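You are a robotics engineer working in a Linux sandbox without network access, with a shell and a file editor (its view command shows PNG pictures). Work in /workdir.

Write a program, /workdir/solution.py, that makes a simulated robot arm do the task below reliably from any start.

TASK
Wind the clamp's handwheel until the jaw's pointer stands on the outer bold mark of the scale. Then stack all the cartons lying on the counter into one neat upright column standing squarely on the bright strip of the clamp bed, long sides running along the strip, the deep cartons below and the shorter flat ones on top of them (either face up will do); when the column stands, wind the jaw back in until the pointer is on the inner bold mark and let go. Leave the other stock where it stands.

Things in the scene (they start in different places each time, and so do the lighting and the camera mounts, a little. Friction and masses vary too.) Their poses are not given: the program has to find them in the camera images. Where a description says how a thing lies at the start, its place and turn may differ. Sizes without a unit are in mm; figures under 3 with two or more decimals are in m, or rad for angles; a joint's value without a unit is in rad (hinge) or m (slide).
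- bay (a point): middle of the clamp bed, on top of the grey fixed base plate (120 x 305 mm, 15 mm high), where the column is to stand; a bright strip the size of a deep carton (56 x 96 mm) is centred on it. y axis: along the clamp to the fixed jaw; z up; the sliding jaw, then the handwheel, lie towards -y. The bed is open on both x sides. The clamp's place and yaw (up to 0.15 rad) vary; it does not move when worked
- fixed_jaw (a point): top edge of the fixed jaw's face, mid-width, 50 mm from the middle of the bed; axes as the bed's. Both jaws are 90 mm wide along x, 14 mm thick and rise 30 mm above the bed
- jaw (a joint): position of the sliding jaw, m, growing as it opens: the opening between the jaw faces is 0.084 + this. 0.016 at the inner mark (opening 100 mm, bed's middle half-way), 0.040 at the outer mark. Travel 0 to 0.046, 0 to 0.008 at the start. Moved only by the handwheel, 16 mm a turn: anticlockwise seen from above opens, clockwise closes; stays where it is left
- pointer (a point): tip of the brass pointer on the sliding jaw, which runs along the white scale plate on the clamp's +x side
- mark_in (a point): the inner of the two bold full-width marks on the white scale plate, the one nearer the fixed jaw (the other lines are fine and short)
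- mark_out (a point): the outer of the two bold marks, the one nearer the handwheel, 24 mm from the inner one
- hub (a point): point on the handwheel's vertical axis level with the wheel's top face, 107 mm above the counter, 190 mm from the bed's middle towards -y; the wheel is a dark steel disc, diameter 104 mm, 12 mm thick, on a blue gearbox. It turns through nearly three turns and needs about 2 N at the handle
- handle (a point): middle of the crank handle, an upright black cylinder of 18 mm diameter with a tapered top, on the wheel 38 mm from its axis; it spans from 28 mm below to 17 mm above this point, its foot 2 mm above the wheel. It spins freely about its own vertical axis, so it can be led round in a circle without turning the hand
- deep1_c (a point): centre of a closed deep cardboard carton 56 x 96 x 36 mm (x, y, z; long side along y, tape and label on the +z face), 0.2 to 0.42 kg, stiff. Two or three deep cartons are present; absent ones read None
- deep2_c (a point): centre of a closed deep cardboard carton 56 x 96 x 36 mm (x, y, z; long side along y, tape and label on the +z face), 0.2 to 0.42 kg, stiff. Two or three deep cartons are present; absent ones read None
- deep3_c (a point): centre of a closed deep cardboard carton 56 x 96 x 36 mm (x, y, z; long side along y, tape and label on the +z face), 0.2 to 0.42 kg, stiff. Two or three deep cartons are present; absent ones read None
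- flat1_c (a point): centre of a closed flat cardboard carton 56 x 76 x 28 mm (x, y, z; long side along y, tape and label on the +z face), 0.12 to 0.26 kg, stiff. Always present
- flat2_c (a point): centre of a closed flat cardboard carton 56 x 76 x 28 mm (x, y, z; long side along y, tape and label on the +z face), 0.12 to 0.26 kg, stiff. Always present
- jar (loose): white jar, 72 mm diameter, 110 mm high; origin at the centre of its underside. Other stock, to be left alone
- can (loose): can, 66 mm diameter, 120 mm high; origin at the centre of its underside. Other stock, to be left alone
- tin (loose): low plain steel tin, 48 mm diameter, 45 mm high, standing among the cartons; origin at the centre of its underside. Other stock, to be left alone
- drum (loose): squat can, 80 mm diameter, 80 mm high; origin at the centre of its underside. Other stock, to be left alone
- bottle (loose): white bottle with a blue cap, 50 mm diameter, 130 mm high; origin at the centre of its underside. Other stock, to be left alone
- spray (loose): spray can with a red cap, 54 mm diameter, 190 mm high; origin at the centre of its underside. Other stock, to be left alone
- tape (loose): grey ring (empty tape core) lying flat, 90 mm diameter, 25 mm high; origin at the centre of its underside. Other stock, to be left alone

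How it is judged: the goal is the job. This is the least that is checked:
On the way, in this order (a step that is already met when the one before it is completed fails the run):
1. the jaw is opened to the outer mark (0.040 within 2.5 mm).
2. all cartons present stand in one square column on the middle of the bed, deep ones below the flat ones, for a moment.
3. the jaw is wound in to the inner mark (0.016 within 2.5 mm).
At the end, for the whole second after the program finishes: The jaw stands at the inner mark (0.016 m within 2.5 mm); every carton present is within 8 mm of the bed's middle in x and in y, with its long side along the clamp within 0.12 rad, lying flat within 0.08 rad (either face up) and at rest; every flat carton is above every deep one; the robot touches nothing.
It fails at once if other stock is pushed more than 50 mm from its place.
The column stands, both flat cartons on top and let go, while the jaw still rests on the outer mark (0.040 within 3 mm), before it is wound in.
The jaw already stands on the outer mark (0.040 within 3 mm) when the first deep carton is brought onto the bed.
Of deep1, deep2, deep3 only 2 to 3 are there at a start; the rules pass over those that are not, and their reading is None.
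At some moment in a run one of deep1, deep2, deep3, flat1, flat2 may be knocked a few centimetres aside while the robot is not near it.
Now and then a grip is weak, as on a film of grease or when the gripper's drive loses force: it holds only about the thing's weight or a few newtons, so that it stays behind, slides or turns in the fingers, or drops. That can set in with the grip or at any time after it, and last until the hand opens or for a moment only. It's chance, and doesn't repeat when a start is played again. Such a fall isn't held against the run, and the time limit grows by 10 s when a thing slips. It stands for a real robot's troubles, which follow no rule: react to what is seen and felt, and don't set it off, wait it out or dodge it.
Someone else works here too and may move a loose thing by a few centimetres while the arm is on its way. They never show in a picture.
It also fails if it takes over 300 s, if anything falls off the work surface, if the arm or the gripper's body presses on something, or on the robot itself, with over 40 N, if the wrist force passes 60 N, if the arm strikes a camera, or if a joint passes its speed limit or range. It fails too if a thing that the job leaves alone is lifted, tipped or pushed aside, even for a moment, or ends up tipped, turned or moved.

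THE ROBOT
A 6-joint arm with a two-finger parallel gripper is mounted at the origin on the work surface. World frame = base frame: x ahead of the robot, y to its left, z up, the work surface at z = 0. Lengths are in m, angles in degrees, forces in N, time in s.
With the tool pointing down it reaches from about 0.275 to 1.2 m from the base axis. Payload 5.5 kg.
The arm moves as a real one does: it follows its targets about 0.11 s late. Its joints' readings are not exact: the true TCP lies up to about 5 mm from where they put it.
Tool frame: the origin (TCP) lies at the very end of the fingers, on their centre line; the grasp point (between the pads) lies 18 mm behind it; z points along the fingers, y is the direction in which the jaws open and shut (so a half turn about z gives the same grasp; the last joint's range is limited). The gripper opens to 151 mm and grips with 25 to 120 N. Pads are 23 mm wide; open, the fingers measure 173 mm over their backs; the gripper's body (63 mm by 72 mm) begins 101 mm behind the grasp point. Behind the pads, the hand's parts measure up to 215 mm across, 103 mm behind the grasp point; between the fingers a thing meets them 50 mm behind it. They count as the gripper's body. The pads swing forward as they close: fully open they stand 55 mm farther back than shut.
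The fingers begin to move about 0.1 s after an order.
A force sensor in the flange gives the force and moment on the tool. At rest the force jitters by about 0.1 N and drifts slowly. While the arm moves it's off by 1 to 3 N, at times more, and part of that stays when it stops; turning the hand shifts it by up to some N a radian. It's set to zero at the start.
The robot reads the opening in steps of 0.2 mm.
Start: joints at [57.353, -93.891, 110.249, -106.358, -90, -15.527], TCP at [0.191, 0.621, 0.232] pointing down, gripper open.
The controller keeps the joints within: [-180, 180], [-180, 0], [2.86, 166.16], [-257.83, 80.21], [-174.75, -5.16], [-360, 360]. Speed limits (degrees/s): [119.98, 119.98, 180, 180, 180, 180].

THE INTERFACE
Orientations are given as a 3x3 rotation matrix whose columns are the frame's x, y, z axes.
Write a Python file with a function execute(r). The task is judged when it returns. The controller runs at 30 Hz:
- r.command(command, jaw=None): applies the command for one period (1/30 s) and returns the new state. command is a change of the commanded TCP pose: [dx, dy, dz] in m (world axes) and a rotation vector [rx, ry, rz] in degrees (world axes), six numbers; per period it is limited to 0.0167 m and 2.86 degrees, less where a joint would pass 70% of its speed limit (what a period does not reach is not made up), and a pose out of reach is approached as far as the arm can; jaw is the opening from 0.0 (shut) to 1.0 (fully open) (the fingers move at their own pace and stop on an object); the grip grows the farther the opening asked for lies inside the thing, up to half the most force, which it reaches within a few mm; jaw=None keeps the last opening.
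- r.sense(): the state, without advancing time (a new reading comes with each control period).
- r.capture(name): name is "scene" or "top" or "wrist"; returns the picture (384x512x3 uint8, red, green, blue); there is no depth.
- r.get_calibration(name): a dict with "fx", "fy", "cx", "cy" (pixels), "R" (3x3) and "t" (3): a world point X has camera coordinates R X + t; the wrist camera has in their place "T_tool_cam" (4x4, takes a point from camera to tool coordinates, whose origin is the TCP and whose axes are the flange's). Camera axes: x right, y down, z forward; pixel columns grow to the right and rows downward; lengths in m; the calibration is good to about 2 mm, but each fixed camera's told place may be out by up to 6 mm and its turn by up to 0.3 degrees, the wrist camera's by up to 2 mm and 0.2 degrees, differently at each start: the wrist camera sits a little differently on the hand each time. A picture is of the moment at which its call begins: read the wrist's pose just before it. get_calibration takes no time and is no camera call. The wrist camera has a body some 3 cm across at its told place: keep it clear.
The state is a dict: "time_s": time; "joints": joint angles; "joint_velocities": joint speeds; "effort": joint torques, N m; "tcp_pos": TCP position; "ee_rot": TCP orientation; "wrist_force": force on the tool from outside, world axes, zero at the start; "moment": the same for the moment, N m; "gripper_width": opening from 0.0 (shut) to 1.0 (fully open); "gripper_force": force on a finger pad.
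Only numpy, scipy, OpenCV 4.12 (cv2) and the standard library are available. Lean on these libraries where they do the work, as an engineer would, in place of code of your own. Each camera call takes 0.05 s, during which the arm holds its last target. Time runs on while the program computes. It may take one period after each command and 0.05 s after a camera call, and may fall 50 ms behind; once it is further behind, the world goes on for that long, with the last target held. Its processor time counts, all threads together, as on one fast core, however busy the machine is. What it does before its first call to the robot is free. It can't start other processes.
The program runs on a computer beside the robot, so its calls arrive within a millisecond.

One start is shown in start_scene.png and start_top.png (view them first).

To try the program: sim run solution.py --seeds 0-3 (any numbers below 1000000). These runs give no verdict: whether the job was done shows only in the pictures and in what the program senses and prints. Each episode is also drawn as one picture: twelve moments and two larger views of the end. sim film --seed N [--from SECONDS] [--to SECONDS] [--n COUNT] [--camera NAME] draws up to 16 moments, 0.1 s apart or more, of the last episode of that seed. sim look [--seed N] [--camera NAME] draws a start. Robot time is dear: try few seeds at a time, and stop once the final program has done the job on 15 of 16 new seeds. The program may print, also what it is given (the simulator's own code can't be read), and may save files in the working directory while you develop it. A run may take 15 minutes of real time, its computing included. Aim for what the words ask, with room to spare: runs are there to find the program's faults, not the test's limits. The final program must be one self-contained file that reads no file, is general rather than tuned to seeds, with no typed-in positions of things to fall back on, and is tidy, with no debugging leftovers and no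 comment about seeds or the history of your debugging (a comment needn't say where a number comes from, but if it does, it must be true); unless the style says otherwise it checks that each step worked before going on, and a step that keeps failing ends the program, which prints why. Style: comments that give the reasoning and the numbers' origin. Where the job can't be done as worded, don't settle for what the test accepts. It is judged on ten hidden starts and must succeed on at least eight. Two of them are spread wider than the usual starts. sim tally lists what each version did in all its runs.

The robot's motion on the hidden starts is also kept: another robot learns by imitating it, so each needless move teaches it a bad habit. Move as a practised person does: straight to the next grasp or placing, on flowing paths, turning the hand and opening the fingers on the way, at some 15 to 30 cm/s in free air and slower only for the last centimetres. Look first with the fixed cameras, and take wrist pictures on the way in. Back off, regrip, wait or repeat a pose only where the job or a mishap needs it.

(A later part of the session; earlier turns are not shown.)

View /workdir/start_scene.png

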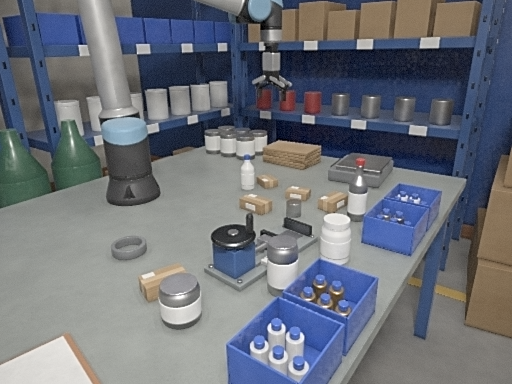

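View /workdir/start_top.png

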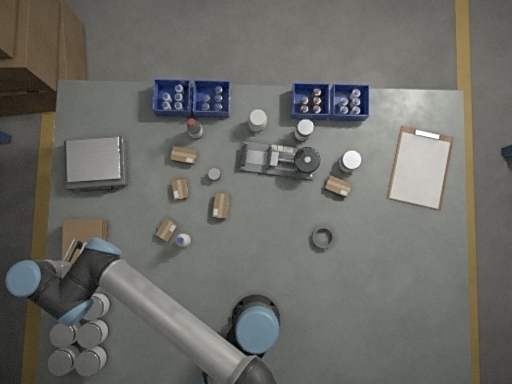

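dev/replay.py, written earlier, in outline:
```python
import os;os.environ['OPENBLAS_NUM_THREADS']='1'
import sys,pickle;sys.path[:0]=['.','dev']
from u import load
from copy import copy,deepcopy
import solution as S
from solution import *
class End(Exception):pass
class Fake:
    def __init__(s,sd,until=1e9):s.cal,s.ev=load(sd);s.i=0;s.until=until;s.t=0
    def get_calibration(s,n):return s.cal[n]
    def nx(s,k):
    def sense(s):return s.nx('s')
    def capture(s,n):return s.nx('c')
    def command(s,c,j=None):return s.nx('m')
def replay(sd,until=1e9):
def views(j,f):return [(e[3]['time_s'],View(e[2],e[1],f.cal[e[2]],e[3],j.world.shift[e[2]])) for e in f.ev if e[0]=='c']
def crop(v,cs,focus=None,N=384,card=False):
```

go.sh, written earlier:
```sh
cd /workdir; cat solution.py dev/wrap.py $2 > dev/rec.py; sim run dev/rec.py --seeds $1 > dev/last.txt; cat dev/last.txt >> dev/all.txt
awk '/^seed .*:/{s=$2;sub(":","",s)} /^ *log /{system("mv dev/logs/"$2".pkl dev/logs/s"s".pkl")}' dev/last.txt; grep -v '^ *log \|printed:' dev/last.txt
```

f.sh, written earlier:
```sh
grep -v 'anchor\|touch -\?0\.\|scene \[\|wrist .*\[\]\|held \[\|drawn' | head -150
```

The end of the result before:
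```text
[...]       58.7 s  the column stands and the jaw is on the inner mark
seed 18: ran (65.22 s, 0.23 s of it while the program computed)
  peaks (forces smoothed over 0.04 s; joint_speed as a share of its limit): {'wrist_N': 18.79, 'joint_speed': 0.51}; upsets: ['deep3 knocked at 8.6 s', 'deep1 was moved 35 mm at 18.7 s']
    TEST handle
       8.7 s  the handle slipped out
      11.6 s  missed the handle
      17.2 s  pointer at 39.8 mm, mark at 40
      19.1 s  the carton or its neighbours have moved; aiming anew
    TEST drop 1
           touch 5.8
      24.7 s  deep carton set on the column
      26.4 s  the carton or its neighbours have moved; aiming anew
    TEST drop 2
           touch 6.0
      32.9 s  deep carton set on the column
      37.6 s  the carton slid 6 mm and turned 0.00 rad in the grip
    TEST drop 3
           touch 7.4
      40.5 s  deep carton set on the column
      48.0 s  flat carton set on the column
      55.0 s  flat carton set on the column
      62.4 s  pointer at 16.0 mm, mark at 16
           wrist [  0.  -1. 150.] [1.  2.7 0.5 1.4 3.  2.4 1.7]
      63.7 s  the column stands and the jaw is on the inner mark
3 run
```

```bash
cd /workdir; python3 - <<'E'
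import sys;sys.path.insert(0,'dev')
from replay import *
of=Clamp.fitted;o=[]
def ft(s,V,**k):
    c,f=of(s,V,**k);v=V[-1];t=c.edge_term(v,2);ok=(abs(t[3])<1.2)&(t[4]>0);idx=np.cumsum([0,16,16,12,8,20,40,14,14])
    print(v.name,c.bay,c.yaw,f,[ok[a:b].mean().round(1).item() for a,b in zip(idx,idx[1:])],c.read_jaw(v))
    m=v.project(c.to_world((0,-.1,.03)));k=2.5*v.pixel_size(c.bay)/.0015
    a=cv2.warpAffine(v.image,np.array([[k,0,400-k*m[0]],[0,k,250-k*m[1]]]),(800,500),flags=2)
    for q,g in zip(v.project(t[1]),ok):cv2.circle(a,tuple(((q-m)*k+(400,250)).round().astype(int).tolist()),1,(0,255,0) if g else (255,0,0),-1)
    o.append(a[...,::-1]);return c,f
Clamp.fitted=ft
replay(15);sheet(o[-4:],2)
E
```

View /workdir/dev/m.png

```text
top [ 0.661  -0.0234  0.015 ] -0.13029604904654074 0.8642857142857143 [1.0, 1.0, 1.0, 1.0, 1.0, 0.8, 0.0, 1.0] None
wrist [ 0.6652 -0.0322  0.0197] -0.14564346553221288 0.664 [1.0, 1.0, 1.0, 0.0, 0.6, 0.3, 0.0, 0.6] None
wrist [ 0.6657 -0.034   0.0179] -0.14381110695576876 0.6946619217081851 [1.0, 1.0, 1.0, 0.4, 0.4, 0.6, 0.1, 0.9] None
wrist [ 0.666  -0.0337  0.0175] -0.1436314766866829 0.708578507277795 [1.0, 1.0, 1.0, 1.0, 0.6, 0.7, 0.5, 0.9] None
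the wrist camera cannot make out the clamp and its pointer
```

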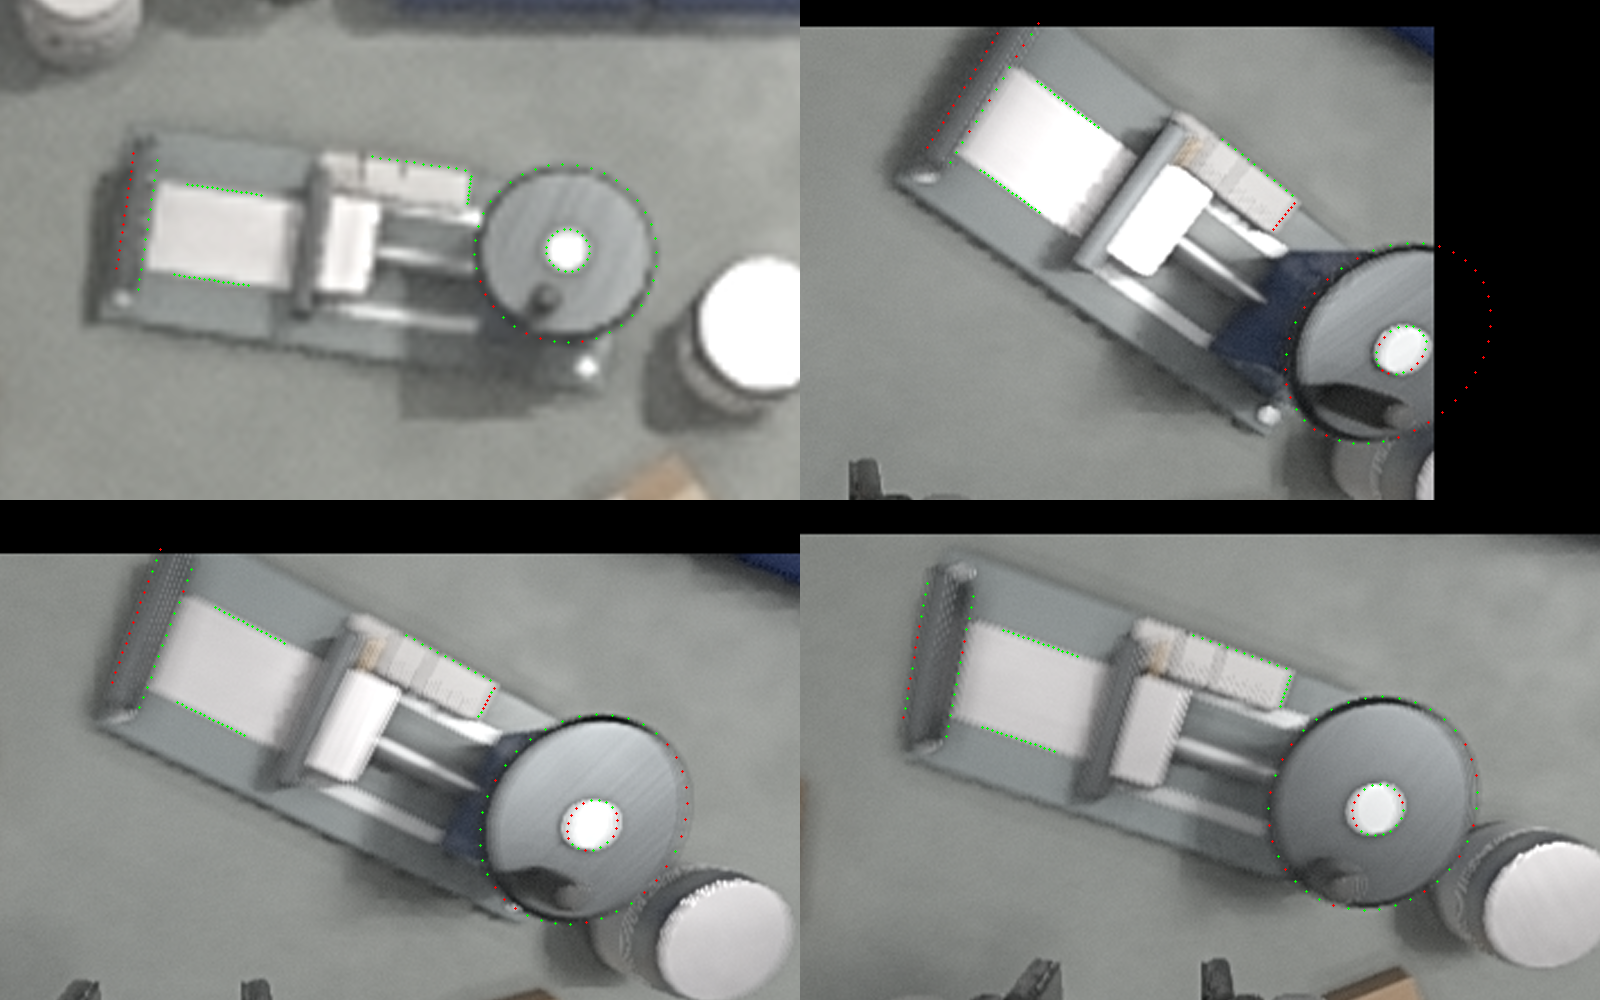

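```bash
cd /workdir; cat > dev/t9.py <<'E'
import sys;sys.path.insert(0,'dev')
from replay import *
for sd in (2,5,6,7,8,9,10,11,12,13,14,16,18):
    f=Fake(sd);w=World(f);V=[]
    tags=None
    for e in f.ev:
        if e[0]=='m':tags=e[4]
        if e[0]=='c' and e[2]=='wrist':V.append((tags,View('wrist',e[1],f.cal['wrist'],e[3])))
        if tags and 'pick' in tags:break
    A=[v for t,v in V if t==['take_handle']]
    k=[i for i,(t,v) in enumerate(V) if t!=['take_handle']][0];A=[v for t,v in V[k-3:k]]
    B=[v for t,v in V if 'crank' in t or 'grip' in t];B=[B[0],B[-1]]
    c,h=w.clamp.fitted(A);c,h=c.fitted(A);s='%2d z %.1f %.2f |'%(sd,c.bay[2]*1e3,h)
    for views,lv in((B,True),(B,False),(A+B,False)):
        d,h=c.fitted(views,level=lv,reaches=(.006,.003,.003));s+=' %5.1f %5.1f %5.1f'%tuple((d.bay-c.bay)*1e3)+' %5.1f %.2f |'%((d.yaw-c.yaw)*1e3,h)
    print(s)
E
python3 dev/t9.py
```

```text
 2 z 15.5 0.90 |  -0.5   3.1  -0.0  -0.9 0.91 |  -0.9   3.2  -2.5  -0.1 0.88 |  -0.2   1.6   2.0  -0.3 0.75 |
 5 z 14.5 0.90 |  -1.0   1.1  -0.0   0.3 0.88 |  -1.2   1.2  -1.2   0.5 0.87 |  -0.4   0.8   1.0  -0.2 0.90 |
 6 z 18.2 0.89 |  -0.6   0.6  -0.0  -1.5 0.99 |  -0.7   0.9  -0.9  -1.3 0.99 |  -0.3   0.4   0.3  -1.3 0.91 |
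 7 z 16.8 0.91 |  -0.5   1.3  -0.0  -2.5 0.98 |  -0.6   1.4  -0.9  -2.1 0.97 |  -0.2   0.7   0.8  -1.2 0.85 |
 8 z 17.5 0.86 |  -0.5   1.8  -0.0  -0.2 0.98 |  -0.8   2.2  -3.4  -0.1 0.91 |  -0.2   0.9   0.8  -0.5 0.85 |
 9 z 17.4 0.93 |  -1.8   1.5  -0.0   1.4 0.90 |  -2.1   1.7  -2.9   1.9 0.90 |  -0.8   0.7   1.0   1.4 0.78 |
10 z 15.5 0.90 |  -0.5   1.2  -0.0  -0.3 0.95 |  -0.5   1.2  -0.1  -0.3 0.95 |  -0.2   0.6   0.9  -0.7 0.91 |
11 z 17.1 0.85 |  -2.4   2.8  -0.0   4.4 0.75 |  -2.4   3.7  -3.4   3.6 0.99 |  -0.3   1.5   1.3  -0.5 0.66 |
12 z 17.9 0.90 |  -0.2   0.5  -0.0  -1.5 0.91 |  -0.3   0.7  -0.8  -1.6 0.91 |  -0.1   0.3   0.2  -1.1 0.91 |
13 z 17.8 0.94 |  -0.6   0.4  -0.0  -3.4 0.86 |  -1.0   0.5  -2.1  -2.5 0.92 |  -0.3   0.1  -0.1  -1.0 0.88 |
14 z 17.4 0.91 |  -1.1   0.4  -0.0   1.5 0.80 |  -1.2   0.5  -1.7   1.3 0.81 |  -0.4   0.2   0.1   0.4 0.84 |
16 z 18.4 0.89 |   0.1   0.7  -0.0  -3.1 0.87 |  -0.4   1.2  -2.3  -1.9 0.94 |   0.0   0.4  -0.2  -1.4 0.85 |
18 z 17.8 0.93 |  -0.7   2.8  -0.0  -0.3 0.97 |  -0.7   2.9  -0.6  -0.5 0.97 |  -0.3   1.4   2.0  -0.7 0.83 |
```

```bash
cd /workdir; wc -l dev/p/*; cat dev/p/10_head.py dev/p/20_view.py dev/p/30_clamp.py
```

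```bash
cd /workdir; cat dev/p/70_job.py | head -420
```

```bash
cd /workdir; cat dev/p/70_job.py | tail -n +421
```

```bash
cd /workdir; cat dev/p/60_world.py
```

```bash
cd /workdir; cat dev/p/40_things.py
```

```bash
cd /workdir; cat dev/p/50_arm.py; cat dev/go.sh dev/f.sh dev/hk2.py dev/hk1.py dev/t9.py dev/wrap.py
```

```text
   86 dev/p/10_head.py
  249 dev/p/20_view.py
  144 dev/p/30_clamp.py
  264 dev/p/40_things.py
  214 dev/p/50_arm.py
  417 dev/p/60_world.py
  533 dev/p/70_job.py
 1907 total
"""Open the clamp, stack the cartons on its bed, and wind the jaw back in.

The fixed cameras give the layout to about a centimetre. Wrist pictures, taken on
the way in, refine it by fitting the known shapes to edges; as that camera rides
on the hand, most of the arm's 5 mm error drops out. The force sensor keeps the
crank on its circle and tells when a carton has touched down.

Lengths are in m, angles in rad, forces in N. Sizes are those of the task sheet,
except where marked "measured": those were read off camera pictures.
"""
from collections import Counter, deque
from copy import copy
from functools import cache, cached_property
from itertools import product

import cv2
import numpy as np
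from scipy.ndimage import gaussian_filter1d, label
from scipy.optimize import linear_sum_assignment
from scipy.spatial import ConvexHull
from scipy.spatial.distance import cdist
from scipy.spatial.transform import Rotation

cv2.setNumThreads(1)  # the time of all threads counts, so more of them gain nothing

PERIOD = 1 / 30
UP = np.array([0.0, 0.0, 1.0])
CORNERS = np.array(list(product((-1.0, 1.0), repeat=3)))
LOCKED = 1e7  # a stiffness that pins a degree of freedom in a fit
EDGE_NOISE = 0.025  # log brightness per pixel; a weaker gradient is mostly grain

# The hand.
FULL_OPENING = 0.151
FINGER_LINK = 0.080  # a link this long falls back 54 mm while swinging out by 151 / 2
PAD_HALF_WIDTH = 0.0115
SQUEEZE = 0.010  # asked for inside a thing: full grip, and the fingers run on if it is lost
NEARLY_SHUT = 0.006  # from this much outside a thing the fingers close gently
MOST_TILT = 0.87  # beyond this the hand's body comes close to the counter
GAPS = (0.012, 0.008, 0.005)  # between an open pad and the carton, as room allows
HANDLE_OPENING = 0.050
BUMP, TOUCHDOWN = 10.0, 5.0  # forces that count as contact; in motion the sensor is out by 3 N
YIELD = 1.3e-5  # m per N and period; stable against 14 N/mm sideways despite the arm's lag

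# Speeds, m/s and rad/s.
CRUISE, DESCENT, APPROACH, LOWERING = 0.26, 0.18, 0.10, 0.035
TOUCH = 0.011  # contact is some 50 N/mm stiff and the arm stops late: this keeps it near 20 N
JOINT_SPEED_LIMITS = np.array([120, 120, 180, 180, 180, 180])  # degrees/s; 70% may be used
TURN_RATE = 1.15  # with the base turning too, this keeps the last joint under 70% of its limit
CRANK_RATE, CRANK_ACCELERATION = 2.6, 6.0

# The clamp, in the frame of the bay (middle of the bed, on top of the base plate).
BED_HEIGHT = 0.015
HUB = np.array([0.0, -0.190, 0.107 - BED_HEIGHT])
WHEEL_RADIUS = 0.052
CAP_RADIUS, CAP_HEIGHT = 0.0123, 0.003  # the bright boss on the hub, measured
CRANK_RADIUS = 0.038
CRANK_ANGLES = np.radians(np.arange(360))
HANDLE_RADIUS = 0.009
HANDLE_TIP_RADIUS = 0.0055  # measured
HANDLE_TOP = 0.047  # above the wheel: 2 + 28 + 17 mm
JAW_HEIGHT = 0.030
JAW_PER_RAD = 0.016 / (2 * np.pi)
INNER_MARK, OUTER_MARK = 0.016, 0.040
SCALE_X, SCALE_Y, SCALE_Z = (0.035, 0.058), (-0.137, -0.047), 0.012  # white plate, measured
INNER_MARK_Y = -0.071  # measured
POINTER_Z = 0.014  # measured

DEEP, FLAT = "deep", "flat"
CARTON_SIZE = {DEEP: np.array([0.056, 0.096, 0.036]), FLAT: np.array([0.056, 0.076, 0.028])}
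COLUMN_Y = -0.001  # a deep carton has 2 mm to either jaw; lean away from the one that is there

# Stiffness of a carton's x, y, z and three turns in a fit, by the way it is free to move.
SLIDING = (3, 3, LOCKED, LOCKED, LOCKED, 0.5)
LEANING = (30, 30, 30, 3, 3, 3)
WIDE_SEARCH = (0.025, 0.014, 0.007, 0.004)  # how far successive steps of a fit look for edges
YAWS = np.radians(np.arange(0, 180, 22.5))
ACROSS_EDGE = np.arange(-32, 32.1, 0.5)  # pixels
ON_COLUMN = np.diag([0.012, 0.012, 0, 0, 0, 0.15])[[0, 1, 5]]  # x, y and yaw searched on the column

# Radius and height of the other stock; radius of the circle seen on its top (measured).
STOCK_SIZE = {"jar": (0.036, 0.110), "can": (0.033, 0.120), "tin": (0.024, 0.045),
              "drum": (0.040, 0.080), "bottle": (0.025, 0.130), "spray": (0.027, 0.190),
              "tape": (0.045, 0.025)}
LID_RADIUS = {"jar": 0.032, "can": 0.030, "tin": 0.022, "drum": 0.036, "tape": 0.045}
BIN_HEIGHT = 0.10  # a generous guess
WORK_AREA = (0.18, 0.90), (-0.62, 0.62)  # x and y range of the counter that is searched


# ------------------------------------------------------------------ geometry

class Failure(Exception):
    """A step that cannot be made to work; the message says which and why."""


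def rot_z(angle):
    c, s = np.cos(angle), np.sin(angle)
    return np.array([[c, -s, 0.0], [s, c, 0.0], [0.0, 0.0, 1.0]])


def wrap(angle, period=2 * np.pi):
    return (angle + period / 2) % period - period / 2


def unit(v):
    return v / (np.linalg.norm(v, axis=-1, keepdims=True) + 1e-12)


def segment(a, b, count):
    """Points along a line, and their tangents."""
    a, b = np.asarray(a, float), np.asarray(b, float)
    return np.linspace(a, b, count), np.tile(unit(b - a), (count, 1))


def circle(centre, radius, count):
    """Points anticlockwise round a level circle, and their tangents."""
    a = np.arange(count) * 2 * np.pi / count
    return (np.asarray(centre) + radius * np.c_[np.cos(a), np.sin(a), 0 * a],
            np.c_[-np.sin(a), np.cos(a), 0 * a])


def level_grid(x_range, y_range, z, step):
    x, y = np.meshgrid(np.arange(*x_range, step), np.arange(*y_range, step), indexing="ij")
    return np.stack([x, y, np.full_like(x, z)], -1)


def tip_setback(opening):
    """How far the fingertips stand behind the TCP at an opening."""
    return FINGER_LINK - np.sqrt(FINGER_LINK ** 2 - (opening / 2) ** 2)


def finger_bars(opening):
    """One finger as rounded bars in the tool's y-z plane (measured).

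    Each is (one end, other end, radius, half thickness along x): pad, inner link,
    outer link. Fully open they span the sheet's 173 mm and 215 mm.
    """
    y, z = opening / 2, -tip_setback(opening)
    return [((y + 0.0055, z - 0.004), (y + 0.0055, z - 0.045), 0.0055, PAD_HALF_WIDTH),
            ((y + 0.0105, z - 0.049), (0.0105, -0.129), 0.0065, 0.012),
            ((y + 0.024, z - 0.066), (0.024, -0.146), 0.008, 0.022)]


def arm_links(joints):
    """The arm as (end, end, radius) rods; its readings fit a UR10e's link lengths."""
    out, across, _ = rot_z(joints[0]).T
    upper, fore, wrist = (np.cos(a) * out - np.sin(a) * UP for a in np.cumsum(joints[1:4]))
    shoulder = 0.181 * UP
    elbow = shoulder + 0.613 * upper
    wrist1 = elbow + 0.572 * fore
    wrist2 = wrist1 + 0.174 * across
    wrist3 = wrist2 + 0.120 * np.cross(across, wrist)
    hand = np.sin(joints[4]) * wrist + np.cos(joints[4]) * across
    return [(0 * UP, shoulder, 0.10),
            (shoulder + 0.176 * across, elbow + 0.176 * across, 0.08),
            (elbow + 0.2 * across, elbow, 0.08),
            (elbow + 0.039 * across, wrist1 + 0.039 * across, 0.06),
            (wrist1, wrist2, 0.065), (wrist2, wrist3, 0.065),
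            (wrist3 - 0.03 * hand, wrist3 + 0.12 * hand, 0.06),
            (wrist3, wrist3 + 0.26 * hand, 0.05)]


# ------------------------------------------------------------------ pictures

class View:
    """One picture, its camera's pose, and where the robot is in the way."""

    def __init__(self, name, image, calibration, state, shift=(0.0, 0.0)):
        self.name, self.image = name, image
        self.least_brown = 0.06  # half of what cardboard shows under glare
        self.focal = np.array([calibration["fx"], calibration["fy"]])
        self.middle = np.array([calibration["cx"], calibration["cy"]]) + shift
        self.tcp, self.tool = np.array(state["tcp_pos"]), np.array(state["ee_rot"])
        self.joints = np.radians(state["joints"])
        self.opening = max(state["gripper_width"], 0.0) * FULL_OPENING
        if name == "wrist":
            mount = np.array(calibration["T_tool_cam"])
            self.R = (self.tool @ mount[:3, :3]).T
            self.origin = self.tcp + self.tool @ mount[:3, 3]
        else:
            self.R = np.array(calibration["R"])
            self.origin = -self.R.T @ np.array(calibration["t"])

    def project(self, points):
        q = (points - self.origin) @ self.R.T
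        return q[..., :2] / np.maximum(q[..., 2:], 0.02) * self.focal + self.middle

    def on_plane(self, pixels, z):
        """Where the rays through the pixels meet the level plane at height z."""
        xy = (np.asarray(pixels, float) - self.middle) / self.focal
        rays = np.concatenate([xy, np.ones_like(xy[..., :1])], -1) @ self.R
        return self.origin + rays * (z - self.origin[2]) / rays[..., 2:]

    def pixel_size(self, point):
        return (point - self.origin) @ self.R[2] / self.focal[0]

    def paint(self, mask, points, value=1):
        """Fill the outline of a convex body in a mask."""
        hull = cv2.convexHull(np.round(self.project(points) * 16).astype(np.int32))
        cv2.fillConvexPoly(mask, hull, value, shift=4)

    def normals(self, points, tangents):
        """Pixels of edge points, and unit normals to the left of the tangents."""
        pixels = self.project(points)
        along = unit(self.project(points + 1e-4 * tangents) - pixels)
        return pixels, np.stack([along[..., 1], -along[..., 0]], -1)

    @cached_property
    def grey(self):
        return cv2.cvtColor(self.image, cv2.COLOR_RGB2GRAY).astype(np.float32)

    @cached_property
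    def light(self):
        """Log brightness, in which an edge is as strong in shade as in light."""
        return np.log(self.grey + 15)

    @cached_property
    def gradient(self):
        smooth = cv2.GaussianBlur(self.light, (0, 0), 0.6)
        return [cv2.Sobel(smooth, -1, dx, 1 - dx, scale=1 / 8) for dx in (1, 0)]

    @cached_property
    def brown(self):
        """Red against blue: 0.12 to 0.2 on cardboard, about 0 on anything grey."""
        red, _, blue = cv2.split(self.image.astype(np.float32))
        # The cameras blur colour more than brightness; dividing like by like keeps edges put.
        tint = (red - blue) / cv2.GaussianBlur(red + blue + 30, (0, 0), 1.2)
        counter = self.project(level_grid(*WORK_AREA, 0.0, 0.025))
        cast = sample(tint, counter)[sample(self.clear, counter) > 0.99]  # the light's own colour
        return tint - (np.clip(np.median(cast), -0.04, 0.04) if cast.size else 0)

    @cached_property
    def cardboard(self):
        red, green, blue = cv2.split(self.image.astype(np.int16))
        not_red = 5 * (green - blue) > red - blue
        return ((self.brown > self.least_brown) & not_red).astype(np.uint8)

    @cached_property
    def clear(self):
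        """1 where the robot does not hide the scene."""
        mask = np.ones(self.image.shape[:2], np.float32)
        mask[:2] = mask[-2:] = mask[:, :2] = mask[:, -2:] = 0
        rim = circle((0, 0, 0), 1.0, 8)[0][:, :2]
        for (a, b, radius, thick), side in product(finger_bars(self.opening), (1, -1)):
            yz = np.vstack([end + (radius + 0.002) * rim for end in (a, b)]) * (side, 1)
            bar = np.vstack([np.c_[np.full(16, x), yz] for x in (-thick - 0.002, thick + 0.002)])
            self.paint(mask, self.tcp + bar @ self.tool.T, 0)
        if self.name == "wrist":
            palm = self.project(self.tcp + self.tool @ (0.020, 0.045, -0.132))  # measured
            mask[int(palm[1]):, :int(palm[0]) + 30] = 0
        else:
            for a, b, radius in arm_links(self.joints):
                width = 2 * radius / min(self.pixel_size(a), self.pixel_size(b))
                ends = np.round(self.project(np.array([a, b]))).astype(int).tolist()
                cv2.line(mask, ends[0], ends[1], 0, int(np.clip(width, 1, 250)))
        return mask


def sample(plane, pixels):
    """Bilinear samples of a picture plane at pixels of any shape; 0 outside it."""
    grid = pixels.reshape(-1, pixels.shape[-2], 2).astype(np.float32)
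    return cv2.remap(plane, grid, None, cv2.INTER_LINEAR).reshape(pixels.shape[:-1])


def find_edges(view, plane, pixels, normals, reach):
    """Look along each normal for the steepest rise within `reach` pixels.

    Returns its offset, its height, and whether the robot left the stretch in view.
    """
    steps = np.arange(-reach - 1.5, reach + 1.75, 0.5)
    line = pixels[:, None] + steps[:, None] * normals[:, None]
    values = sample(plane, line)
    clear = sample(view.clear, line) > 0.99
    rise = (values[:, 4:] - values[:, :-4]) * (clear[:, 4:] & clear[:, :-4])
    steps = steps[2:-2]
    # Of two like edges the one nearer the prediction wins.
    best = 1 + np.argmax((rise * (1 - 0.4 * (steps / (reach + 0.5)) ** 2))[:, 1:-1], 1)
    before, peak, after = (rise[np.arange(len(best)), best + k] for k in (-1, 0, 1))
    vertex = (after - before) / np.maximum(2 * (2 * peak - before - after), 1e-6)
    return steps[best] + 0.5 * np.clip(vertex, -1, 1), peak, clear[:, clear.shape[1] // 2]


def edge_slopes(view, points, normals, pivot):
    """How many pixels each edge moves along its normal per shift, and per turn about the pivot."""
    q = (points - view.origin) @ view.R.T
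    n = normals * view.focal / q[:, 2:]
    slope = np.c_[n, -(n * q[:, :2]).sum(1) / q[:, 2]] @ view.R
    return np.c_[slope, np.cross(points - pivot, slope)]


def pose_step(terms, pivot, stiffness):
    """One robust least-squares step that lays model edges on measured ones.

    terms: (view, points, normals, offsets, weights). Returns a shift and a
    rotation vector about the pivot. `stiffness` (pixels per m or rad, for each of
    the six) holds back what the pictures say little about; LOCKED pins it.
    """
    rows = np.vstack([edge_slopes(*term[:3], pivot) for term in terms])
    offsets, weights = (np.concatenate([term[k] for term in terms]) for k in (3, 4))
    step = np.zeros(6)
    for scale in (8.0, 3.0, 1.5, 0.8, 0.8):  # pixels; a Cauchy weight drawn ever tighter
        w = weights / (1 + ((offsets - rows @ step) / scale) ** 2)
        step = np.linalg.solve((rows.T * w) @ rows + np.diag(np.square(stiffness)),
                               rows.T @ (w * offsets))
    return step


def peaks(score, count, apart):
    """Indices of the highest points of a score map, at least `apart` cells from each other."""
    score = score.copy()
    for _ in range(count):
        i, j = np.unravel_index(score.argmax(), score.shape)
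        yield i, j
        score[max(i - apart, 0):i + apart, max(j - apart, 0):j + apart] = -np.inf


def ring_scores(view, grid, radius):
    """At each point of a level grid, how well edges of either sign ring it (up to 1)."""
    step = grid[1, 0, 0] - grid[0, 0, 0]
    pixels = view.project(grid)
    light = cv2.GaussianBlur(sample(view.light, pixels), (0, 0), 0.7)
    gx, gy = np.gradient(light * float(view.pixel_size(grid[0, 0] / 2 + grid[-1, -1] / 2) / step))
    weight = sample(view.clear, pixels) / (gx ** 2 + gy ** 2 + EDGE_NOISE ** 2)
    half = int(radius / step) + 3
    dx, dy = np.mgrid[-half:half + 1, -half:half + 1] * step
    ring = np.exp(-0.5 * ((np.hypot(dx, dy) - radius) / (0.7 * step)) ** 2)
    ring, twice = ring / ring.sum(), 2 * np.arctan2(dy, dx)  # doubling the angle drops the sign
    return (cv2.filter2D((gx ** 2 - gy ** 2) * weight, -1, ring * np.cos(twice))
            + cv2.filter2D(2 * gx * gy * weight, -1, ring * np.sin(twice)))


def edge_support(view, pixels, normals):
    """Near 1 where an edge has that normal, near -1 if it runs across, 0 if blank or hidden."""
    gx, gy = (sample(g, pixels) for g in view.gradient)
    across, total = (gx * normals[..., 0] + gy * normals[..., 1]) ** 2, gx ** 2 + gy ** 2
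    return (2 * across - total) / (total + EDGE_NOISE ** 2) * sample(view.clear, pixels)


# ------------------------------------------------------------------ the clamp

class Clamp:
    """The clamp's pose, and what can be read off it."""

    def __init__(self, bay, yaw):
        self.bay, self.yaw = bay, yaw
        self.jaw = None  # the jaw's position, once the pointer has been read

    def to_world(self, points):
        return self.bay + np.asarray(points) @ rot_z(self.yaw).T

    def to_local(self, points):
        return (points - self.bay) @ rot_z(self.yaw)

    def solids(self):
        """Its parts as (low, high) boxes: base plate, fixed jaw, slide, scale, gearbox."""
        return [((-0.060, -0.237, -BED_HEIGHT), (0.060, 0.068, 0.0)),
                ((-0.045, 0.050, 0.0), (0.045, 0.064, JAW_HEIGHT)),
                ((-0.045, -0.142, 0.0), (0.045, -0.034 - (self.jaw or 0.0), JAW_HEIGHT)),
                ((SCALE_X[0], SCALE_Y[0], 0.0), (SCALE_X[1], SCALE_Y[1], SCALE_Z)),
                ((-0.048, -0.238, 0.0), (0.048, -0.142, HUB[2]))]

    def surface(self):
        sweep = [circle(HUB + z * UP, radius, 36)[0]
                 for z, radius in [(0, WHEEL_RADIUS), (0.016, 0.047), (0.032, 0.047),
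                                   (HANDLE_TOP, 0.047), (HANDLE_TOP, 0.03)]]
        return self.to_world(np.vstack([box_surface(*s) for s in self.solids()] + sweep))

    def edge_term(self, view, reach):
        """Measure the edges of the parts that never move; each is bright on its left."""
        (x0, x1), (y0, y1), z = SCALE_X, SCALE_Y, SCALE_Z
        rim, rim_tangents = circle(HUB - 0.006 * UP, WHEEL_RADIUS, 40)  # widest at mid-height
        parts = [segment((0.028, -0.015, 0), (0.028, 0.030, 0), 16),  # strip
                 segment((-0.028, 0.030, 0), (-0.028, -0.015, 0), 16),
                 segment((x1, y0 + 0.004, z), (x1, y1 - 0.03, z), 12),  # scale plate
                 segment((x0 + 0.003, y0, z), (x1 - 0.003, y0, z), 8),
                 circle(HUB + CAP_HEIGHT * UP, CAP_RADIUS, 20),
                 (rim, -rim_tangents)]
        # The dark fixed jaw: a face shows its foot if it is turned to the camera, else its top.
        eye = self.to_local(view.origin)[1]
        back, front = JAW_HEIGHT * (eye < 0.064), JAW_HEIGHT * (eye > 0.050)
        parts += [segment((-0.035, 0.064, back), (0.035, 0.064, back), 14),
                  segment((0.040, 0.050, front), (-0.040, 0.050, front), 14)]
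        points = self.to_world(np.vstack([p for p, _ in parts]))
        tangents = np.vstack([t for _, t in parts]) @ rot_z(self.yaw).T
        pixels, normals = view.normals(points, tangents)
        offsets, rise, clear = find_edges(view, view.grey, pixels, normals, reach)
        return view, points, normals, offsets, clear * np.clip(rise / 18 - 0.3, 0, 1)

    def fitted(self, views, level=False, reaches=(0.018, 0.006, 0.003)):
        """A copy laid on the pictures' edges, and the share of its visible edges found there.

        The search narrows from the fixed cameras' error down to two pixels.
        """
        clamp = self
        for reach in reaches:
            terms = [clamp.edge_term(v, max(2, round(reach / v.pixel_size(self.bay))))
                     for v in views]
            step = pose_step(terms, clamp.bay,
                             (300, 300, LOCKED if level else 300, LOCKED, LOCKED, 20))
            clamp = Clamp(clamp.bay + step[:3], clamp.yaw + step[5])
        found = sum(((abs(offsets) < 1.2) & (weights > 0)).sum() for *_, offsets, weights in terms)
        visible = sum(sample(view.clear, view.project(points)).sum() for view, points, *_ in terms)
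        return clamp, found / max(visible, 40)  # a glimpse of a few points proves nothing

    def handle(self, angle):
        """The foot of the handle, at a crank angle counted from the clamp's x axis."""
        angle = np.asarray(angle, float)
        return self.to_world(HUB + CRANK_RADIUS * np.stack(
            [np.cos(angle), np.sin(angle), 0 * angle], -1))

    def handle_scores(self, view):
        """For each of CRANK_ANGLES, how well the handle's outline fits the picture.

        Black on dark steel has little contrast, and of either sign, so the score
        asks only that edges run along the outline.
        """
        feet = self.handle(CRANK_ANGLES)[:, None]
        sideways = HANDLE_RADIUS * unit(np.cross(UP, view.origin - feet))
        heights = np.linspace(0.004, HANDLE_TOP - 0.010, 8)[:, None] * UP
        foot, foot_tangents = circle(0.002 * UP, HANDLE_RADIUS, 20)
        tip, tip_tangents = circle(HANDLE_TOP * UP, HANDLE_TIP_RADIUS, 16)
        points = np.concatenate(
            [feet + foot, feet + tip, feet + sideways + heights, feet - sideways + heights], 1)
        tangents = np.vstack([foot_tangents, tip_tangents, np.tile(UP, (16, 1))])
        support = edge_support(view, *view.normals(points, tangents))
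        support[:, :20] *= (view.origin - feet[:, 0])[:, :2] @ foot[:, :2].T > 0  # far side hidden
        return support.mean(1)

    def read_jaw(self, view):
        """The jaw's position, from the pointer against the bold marks; None if unreadable."""
        step = 0.00025
        ys = INNER_MARK_Y - np.arange(-0.022, 0.036, step)

        def profile(plane, x_range, z):
            x, y = np.meshgrid(np.linspace(*x_range, 10), ys, indexing="ij")
            pixels = view.project(self.to_world(np.stack([x, y, 0 * x + z], -1)))
            return sample(plane, pixels).mean(0)

        def ridge(values):
            return gaussian_filter1d(values, 3) - gaussian_filter1d(values, 12)

        if profile(view.clear, SCALE_X, SCALE_Z).min() < 0.99:
            return None
        # Only the bold marks reach the plate's outer edge; the pointer stays on its inner half.
        dark = -ridge(profile(view.light, (0.051, 0.056), SCALE_Z))
        apart, expected = round((OUTER_MARK - INNER_MARK) / step), round(0.022 / step)
        tried = np.arange(expected - 20, expected + 21)
        inner = tried[np.argmax(dark[tried] + dark[tried + apart])]
        brass = ridge(profile(view.brown, (0.036, 0.046), POINTER_Z))
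        if dark[inner] + dark[inner + apart] < 0.08 or brass.max() < 0.01:
            return None
        return INNER_MARK + (brass.argmax() - inner) * step


def find_clamp(top):
    """Look for the wheel in the top picture, then for the bed beside it."""
    step = 0.003
    grid = level_grid(*WORK_AREA, HUB[2] + BED_HEIGHT, step)
    radius = np.hypot(*np.mgrid[-21:22, -21:22]) * step
    wheel = np.select([radius < CAP_RADIUS, radius < WHEEL_RADIUS], [1.3, 0.0], 0.7)
    match = cv2.matchTemplate(sample(top.light, top.project(grid)),
                              wheel.astype(np.float32), cv2.TM_CCOEFF_NORMED)
    # Glare can turn the wheel as grey as the counter; its two circles show even then.
    score = (np.pad(match, 21) + ring_scores(top, grid, WHEEL_RADIUS)
             + ring_scores(top, grid, CAP_RADIUS))
    bright = np.vstack([level_grid((-0.025, 0.026), (-0.025, 0.04), 0, 0.005).reshape(-1, 3),
                        level_grid(SCALE_X, SCALE_Y, SCALE_Z, 0.006).reshape(-1, 3)])
    dark = segment((-0.044, 0.057, JAW_HEIGHT), (0.044, 0.057, JAW_HEIGHT), 30)[0]

    def contrast(clamp):  # strip and scale against the fixed jaw
        a, b = (sample(top.light, top.project(clamp.to_world(p))).mean() for p in (bright, dark))
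        return a - b

    for cell in peaks(score, 8, 8):
        yaws = np.arange(-0.45, 0.45, 0.015)  # three times the stated spread
        guess = max((Clamp(grid[cell] - rot_z(yaw) @ HUB, yaw) for yaw in yaws), key=contrast)
        clamp, found = guess.fitted([top], level=True)
        if found > 0.7:
            return clamp
    raise Failure("the clamp is not to be seen in the top picture")
```

```text


# ------------------------------------------------------------------ the job

class Mishap(Exception):
    """Something is not as expected near a spot; `lost` is a carton known to have moved."""

    def __init__(self, what, spot, lost=None):
        super().__init__(what)
        self.spot, self.lost = np.array(spot), lost


class Job:
    def __init__(self, robot):
        self.world = World(robot)
        self.arm = Arm(robot)
        self.unloaded = None  # what the force sensor read just before the handle was gripped
        self.cleared = False  # a close look has found the column sound, whatever fixed cameras say
        self.barred = {}  # carton: the way across it on which the fingers last met something

    def say(self, text):
        print(f"{self.arm.state['time_s']:6.1f} s  {text}")

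    def run(self):
        arm, world = self.arm, self.world
        for _ in range(3):
            self.wind(OUTER_MARK)
            self.stack()
            self.wind(INNER_MARK)
            # Leave the handle upwards and towards the column, so that all of it comes into view.
            lookout = np.r_[world.clamp.to_world((-0.03, -0.15, 0.21)), arm.lead[3:]]
            arm.follow([(arm.lead + lift(0.06), DESCENT), (lookout, DESCENT)])
            arm.run()
            try:
                self.check_column([world.anchored(world.look("wrist")), world.look("scene")])
            except Mishap as mishap:
                self.recover(mishap)
            if world.finished():
                return self.say("the column stands and the jaw is on the inner mark")
        raise Failure("the column does not stay in place while the jaw is wound in")

    def glance(self, camera):
        """A picture taken in passing."""
        self.arm.bridge()
        view = self.world.look(camera)
        self.arm.bridge()
        return view

    def approach(self, goal):
        """Set off over the obstacles, to come in along the fingers for the last 6 cm."""
        above = goal - np.r_[0.06 * tool_axes(goal)[:, 2], 0, 0, 0]
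        self.arm.follow(self.arm.arch(above, self.world.obstacles()) + [(goal, APPROACH)])

    def descend(self, size):
        """Finish an approach to a thing of that size; False if the hand meets something."""
        arm = self.arm
        unloaded = arm.force
        while arm.busy:
            if (unloaded - arm.force) @ arm.axes[:, 2] > BUMP:
                arm.halt()
                return False
            if not arm.waypoints and np.linalg.norm((arm.lead - arm.sent)[:3]) < 0.003:
                arm.opening = size + NEARLY_SHUT  # the fingers start 0.1 s late, as the arm arrives
            arm.tick()
        return True

    # ---- the handwheel

    def wind(self, mark):
        """Wind the pointer onto a mark and let go."""
        arm, world = self.arm, self.world
        for _ in range(6):
            angle = self.take_handle()
            for _ in range(4):
                reading = world.clamp.read_jaw(world.look("wrist"))
                if reading is None:
                    self.say("the pointer cannot be read; going by the turns made")
                else:
                    world.clamp.jaw = reading
                    if abs(reading - mark) < 0.0012:  # half of what is allowed
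                        self.say(f"pointer at {1000 * reading:.1f} mm, mark at {1000 * mark:.0f}")
                        return arm.release(HANDLE_OPENING)
                if angle is None:
                    break
                angle = self.crank(angle, (mark - world.clamp.jaw) / JAW_PER_RAD)
            arm.release(HANDLE_OPENING)
        raise Failure("the pointer cannot be brought onto its mark")

    def take_handle(self):
        """Grip the handle. Returns the crank's angle, or None after a miss."""
        arm, world = self.arm, self.world

        def pose():
            # With the camera on the clamp's +x side, its wide view takes in scale and bed.
            foot = world.clamp.handle(CRANK_ANGLES[world.handle_evidence.argmax()])
            return np.r_[foot + 0.012 * UP, 0, 0, world.clamp.yaw + 0.2]

        first = world.clamp.jaw is None
        if np.linalg.norm(arm.tcp - world.clamp.to_world(HUB)) < 0.07:
            # Another try: the fingers hide the handle until the hand has risen.
            arm.follow([(arm.lead + lift(0.10), DESCENT)])
            arm.run()
            world.handle_evidence += world.clamp.handle_scores(world.look("scene"))
        goal, views = pose(), []
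        self.approach(goal)
        self.open_when_clear(HANDLE_OPENING)
        while arm.path_left() > 0.45:  # the first way here leads over the cartons
            self.follow_things(self.glance("wrist"), world.cartons, world.stock)
            further = max(arm.path_left() - 0.12, 0.45)
            arm.run(lambda: arm.path_left() <= further)
        for distance in (0.30, 0.21, 0.13) if first else (0.13,):
            arm.run_to_within(distance)
            view = self.glance("wrist")
            if first and world.refine_clamp(views + [view]):
                views.append(view)
            arm.tick()
            world.handle_evidence += world.clamp.handle_scores(view)
            change, goal = pose() - goal, pose()
            if np.linalg.norm(change[:3]) < 0.1 * distance:
                arm.shift(change)
            else:
                self.approach(goal)
        if first:
            readings = [r for r in map(world.clamp.read_jaw, views) if r is not None]
            if not readings:
                raise Failure("the wrist camera cannot make out the clamp and its pointer")
            world.clamp.jaw = np.mean(readings[-2:])
        arm.run_to_within(0.06)
        if self.descend(2 * HANDLE_RADIUS):
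            self.unloaded = arm.force
            if arm.grip(2 * HANDLE_RADIUS):
                return CRANK_ANGLES[world.handle_evidence.argmax()]
        self.say("missed the handle")
        world.handle_evidence *= 0.3
        return None

    def crank(self, angle, turn):
        """Lead the handle round by `turn`. Returns its new angle, or None if it got away.

        The hub is known to a millimetre or two and the arm is stiff, so the
        circle's place and radius give way to the force along the crank.
        """
        arm, clamp = self.arm, self.world.clamp
        start, hub = arm.lead, clamp.to_world(HUB)
        give, wider, rate, done, held = np.zeros(3), 0.0, 0.0, 0.0, True
        while done < abs(turn):
            load = arm.force - self.unloaded
            if arm.empty() or np.linalg.norm(load) > 42:  # 60 N would end the run
                arm.halt()
                self.say("the handle slipped out" if arm.empty() else "the wheel binds")
                held = False
                break
            # Under strain go slower, which gives the circle time to yield.
            wanted = CRANK_RATE * np.interp(np.linalg.norm(load), (18, 32), (1, 0.3))
            rate += np.clip(wanted - rate, *np.multiply((-2, 1), CRANK_ACCELERATION * PERIOD))
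            rate = min(rate, np.sqrt(2 * CRANK_ACCELERATION * (abs(turn) - done)))
            done = min(done + rate * PERIOD, abs(turn))
            handle = clamp.handle(angle + np.sign(turn) * done)
            outward = unit(handle - hub)
            pull = beyond_noise(load @ unit((arm.tcp - hub) * (1, 1, 0)))
            give += YIELD * (0.75 * pull * outward + 0.25 * beyond_noise(load[2]) * UP)
            wider += YIELD * 0.25 * pull
            arm.hold(start + np.r_[handle + wider * outward + give - clamp.handle(angle), 0, 0, 0])
        for _ in range(3):  # the arm's lag
            arm.tick()
        angle += np.sign(turn) * done
        clamp.jaw += np.sign(turn) * done * JAW_PER_RAD
        # The wheel stays where it is left; a handle that got away is somewhere near.
        spread = 0.1 if held else 0.6
        self.world.handle_evidence = 0.5 * np.exp(-(wrap(CRANK_ANGLES - angle) / spread) ** 2)
        return angle if held else None

    # ---- the cartons

    def stack(self):
        mishaps = Counter()  # since the last carton was set down
        while not self.world.finished():
            if self.arm.state["time_s"] > 280:
                raise Failure("the column is not finished and time has run out")
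            try:
                self.place(self.pick(self.next_grasp()))
                mishaps.clear()
            except Mishap as mishap:
                mishaps[str(mishap)] += 1
                if mishaps[str(mishap)] > 5:
                    raise Failure(f"again and again, {mishap}") from mishap
                self.recover(mishap)

    def next_grasp(self):
        """Whatever clutters the bed, from the top down; else the handiest of the kind due."""
        world = self.world
        column = world.column()
        loose = [carton for carton in world.cartons if carton not in column]
        uncovered = [low for low in loose if not any(carton.rests_on(low) for carton in loose)]
        wanted = ([carton for carton in loose if world.on_bed(carton)]
                  or [carton for carton in loose if carton.kind == world.due(column)])
        # If none of those can be gripped, a carton on or beside them has to make room.
        near = [carton for carton in loose
                if any(np.linalg.norm((carton.centre - c.centre)[:2]) < 0.12 for c in wanted)]

        def effort(grasp):  # the lowest carton fits between the jaws only if held by its sides
            way = np.linalg.norm(grasp.carton.centre - self.arm.tcp)
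            return 0.02 * grasp.cost + way + (grasp.across and not column)

        for cartons, barred in ((wanted, self.barred), (wanted, {}), (near, {})):
            grasps = [choose_grasp(world, c, barred.get(c)) for c in cartons if c in uncovered]
            if any(grasps):
                return min(filter(None, grasps), key=effort)
        # A closer look may show that there is room after all.
        raise Mishap("no carton that is due can be gripped safely", wanted[0].centre, wanted[0])

    def open_when_clear(self, opening):
        """Set the fingers on the way, once they have risen past what they last held."""
        clear = min(self.arm.tcp[2] + 0.04, max(pose[2] for pose, _ in self.arm.waypoints) - 0.02)
        self.arm.run(lambda: self.arm.tcp[2] > min(clear, 0.21) or self.arm.path_left() < 0.08)
        self.arm.opening = opening

    def follow_things(self, view, cartons, stock):
        """Update those of them that a wrist picture shows, without holding up the arm."""
        for carton in cartons:
            self.world.track(carton, view)
            self.arm.tick()
        for thing in stock:
            if thing.track(view):
                self.world.sighted.add(thing)
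        self.arm.tick()

    def grasp_pose(self, grasp):
        """Of the two like ways round, the one with less turning, both now and at the clamp."""
        now = self.arm.lead[5]
        pose = grasp.pose(now)
        there = self.world.clamp.yaw + (0 if grasp.across else np.pi / 2)

        def turning(yaw):
            placed = yaw + wrap(there - yaw, np.pi)
            return abs(yaw - now) + 0.6 * abs(placed)  # the wheel is worked at a yaw near zero

        pose[5] = min(pose[5] + np.pi * np.arange(-1, 2), key=turning)
        return pose

    def pick(self, grasp):
        """Go and grip a carton, watching it on the way in. Returns the grasp used."""
        arm, world, carton = self.arm, self.world, grasp.carton
        goal = self.grasp_pose(grasp)
        self.approach(goal)
        self.open_when_clear(grasp.opening)
        # On the bed it has just been measured, and has no outline against the other cartons.
        # Otherwise the second picture is as late as still leaves room to stop above it.
        distances, seen = deque([] if world.on_bed(carton) else [0.17, 0.09]), False
        for _ in range(6):
            if not distances:
                break
            arm.run_to_within(distances.popleft())
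            view = self.glance("wrist")
            found = world.track(carton, view, least=0.84 if carton.level else 0.72)
            seen = seen or found
            if found is False or (carton.level and not (seen or distances)):
                arm.halt()
                raise Mishap("a carton is not where it was", carton.centre, carton)
            self.follow_things(view, [], [thing for thing in world.stock
                                          if np.linalg.norm(thing.xy - carton.centre[:2]) < 0.18])
            if hand_clearance(grasp.pose(0.0), grasp.opening, world.obstacles(carton)) < 0.007:
                grasp = choose_grasp(world, carton)
                if not grasp:
                    arm.halt()
                    raise Mishap("there is no room for the fingers", carton.centre, carton)
                arm.opening = grasp.opening
            change = grasp.pose(goal[5]) - goal
            goal = goal + change
            if np.linalg.norm(change[:3]) < 0.8 * grasp.gap and abs(change[5]) < 0.12:
                arm.shift(change)
            else:
                self.say("the carton or its neighbours have moved; aiming anew")
                if not distances:
                    arm.halt()
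                self.approach(goal)
                distances = deque([0.075])
        if not self.descend(grasp.size):
            self.barred[carton] = grasp.across
            raise Mishap("the fingers met something", carton.centre, carton)
        try:
            # The fingers take a moment to close: time enough to see that the column is still fit.
            if world.column() and not world.on_bed(carton):
                self.check_column([world.look("scene"), world.look("top")])
            if not arm.grip(grasp.size):
                raise Mishap("the fingers have no hold on the carton", carton.centre, carton)
        except Mishap:
            arm.release(grasp.opening)
            raise
        self.barred.pop(carton, None)
        return grasp

    def place(self, grasp):
        """Carry the gripped carton to the column, or to a free spot if it cannot go there yet."""
        world, carton = self.world, grasp.carton
        column = world.column()
        load = Load(self, grasp)
        bed_clear = not any(world.on_bed(c) for c in world.others(carton) if c not in column)
        if not (bed_clear and carton.kind == world.due(column) and grasp.pitch == 0
                and (column or grasp.across == 0)):
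            return load.lay_aside()
        try:
            load.set_down(world.slot(carton.kind, column), column)
        except Mishap as mishap:
            if mishap.lost is not carton:
                self.say(f"{mishap}; putting the carton down")
                load.lay_aside()
            raise
        self.say(f"{carton.kind} carton set on the column")
        self.cleared = False

        # On the way up, look at it, and at the cartons still to come.
        self.arm.follow([(self.arm.lead + lift(0.05), DESCENT)])
        self.check_column([self.glance("wrist")])
        world.align_on(carton, self.glance("scene"))
        if not world.finished():
            top = self.glance("top")
            for other in world.others(carton):
                if other not in column:
                    world.track(other, top)

    def check_column(self, views, held=None):
        """Raise a Mishap unless the column stands as built.

        A gross fault shows in any view. A small one is sought in the top carton's
        pose in the first view, and in the column's outline from the side.
        """
        world = self.world
        column = [carton for carton in world.column() if carton is not held]
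        if self.cleared and views[0].name != "wrist":
            return
        if held:
            for view in views:
                view.paint(view.clear, held.corners(0.02), 0)
        if not any(world.faults(view, column) for view in views):
            move = world.measure(column[-1], views[:1], ON_COLUMN)
            top = column[-1].moved(move * (abs(move) > 0.2 * ON_COLUMN.sum(0)))  # less is noise
            # The jaws hide the lowest one's ends from the scene camera.
            steps = [abs(world.sideways(carton, view)) for view in views
                     if view.name != "top" and np.linalg.norm((view.tcp - top.centre)[:2]) > 0.1
                     for carton in column[view.name == "scene":-1]]
            print("      ", views[0].name, np.round(1000 * world.clamp.to_local(top.centre), 1), np.round(1000 * np.array(steps), 1))  # DEV
            if world.in_place(top, column[:-1]) and max(steps, default=0) < 0.004:
                return
        raise Mishap("the column is not as it should be", world.clamp.bay)

    def recover(self, mishap):
        """Find out how things lie now."""
        self.say(f"{mishap}; looking again")
        arm, world, lost = self.arm, self.world, mishap.lost
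        if lost:
            # Mostly it lies flat right under the hand, and one look from a little higher will do.
            arm.follow([(arm.lead + lift(max(0.09 - arm.lead[2], 0.03)), DESCENT)])
            arm.run()
            guess = lying_flat(lost.kind, lost.centre, lost.heading, world.floor)
            if not world.on_bed(guess) and world.track(lost, world.look("wrist"), guess, 0.92):
                return
        # Else look at the place from two sides, a quarter turn apart, from above all the stock.
        height = max(0.22, max(carton.centre[2] for carton in world.others(lost)) + 0.09)
        # Along the clamp's axes, the column's outline shows each carton's x and then its y.
        yaw = arm.lead[5] + wrap(world.clamp.yaw - arm.lead[5], np.pi / 2)
        side = np.sign((arm.tcp - mishap.spot) @ rot_z(yaw)[:, 1]) or 1
        views = []
        for yaw in (yaw, yaw - np.copysign(np.pi / 2, yaw)):
            xy = (mishap.spot + rot_z(yaw) @ (-0.05, 0.13 * side, 0))[:2]
            xy *= max(1, 0.34 / np.linalg.norm(xy))  # no nearer to the base than it reaches easily
            arm.follow(arm.arch(np.r_[xy, height, 0, 0, yaw], world.obstacles(lost)))
            arm.run()
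            views.append(world.anchored(world.look("wrist")))
            self.follow_things(views[-1], [], world.stock)
        scene, built = world.look("scene"), world.column()
        world.explain(views + [scene, world.look("top")], mishap.spot, lost)
        world.measure_pile(views, scene)
        for c in world.cartons: print("      ", c.kind, np.round(1000 * world.clamp.to_local(c.centre), 1), np.round(c.axes[2], 2), round(wrap(c.heading - world.clamp.yaw, np.pi), 3))  # DEV
        self.cleared = not lost and world.column() == built
        if world.column():
            world.align_on(world.column()[-1], scene)


class Load:
    """A carton in the fingers."""

    def __init__(self, job, grasp):
        self.job, self.arm, self.world = job, job.arm, job.world
        self.carton, self.size = grasp.carton, grasp.size
        self.sure = self.carton.level and grasp.pitch == 0  # then its height is known exactly
        # Its pose in the tool frame; the pads have centred and squared it between them.
        self.centre = (self.carton.centre - self.arm.tcp) @ self.arm.axes * (1, 0, 1)
        self.axes = tool_axes(self.arm.lead).T @ self.carton.axes

    def carried(self, tcp, axes):
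        return Carton(self.carton.kind, tcp + axes @ self.centre, axes @ self.axes)

    def lay_aside(self):
        """Lay it flat on the counter, where the hand has room and turns least."""
        world, jaws = self.world, self.arm.axes[:, 1]
        lengthways = abs(self.axes[1, 1]) > 0.7
        yaw = np.arctan2(jaws[1], jaws[0]) + lengthways * np.pi / 2
        obstacles = world.obstacles(self.carton)
        for spot, turn in product(world.free_spots(self.carton), (0, -0.7, 0.7, -1.4, 1.4)):
            slot = lying_flat(self.carton.kind, spot, yaw + turn, world.floor)
            goal = self.hand_pose(slot)
            if in_reach(goal) and hand_clearance(goal, self.size + 2 * GAPS[0], obstacles) > 0.02:
                self.set_down(slot)
                if abs(self.axes[2, 2]) < np.cos(MOST_TILT):
                    raise Mishap("the carton was let tip over", slot.centre, self.carton)
                return self.job.say(f"{self.carton.kind} carton laid on the counter")
        raise Failure("there is no room on the counter to put a carton down")

    def hand_pose(self, slot):
        """The hand's pose that has the carton in a slot."""
        # Of the four like ways to lie there, take the one with the hand upright and least turned.
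        turns = [slot.axes * (a, b, a * b) @ self.axes.T for a, b in product((1, -1), repeat=2)]
        axes = max(turns, key=lambda axes: axes[:, 1] @ self.arm.axes[:, 1] - 3 * axes[2, 2])
        goal = tool_pose(slot.centre - axes @ self.centre, axes, self.arm.lead[5])
        if np.linalg.norm(goal[3:5]) > MOST_TILT:  # set it on an edge; let go, it tips over flat
            goal[3:5] = MOST_TILT * unit(goal[3:5])
            goal[2] += (slot.corners()[:, 2].min()
                        - self.carried(goal[:3], tool_axes(goal)).corners()[:, 2].min())
        return goal
```

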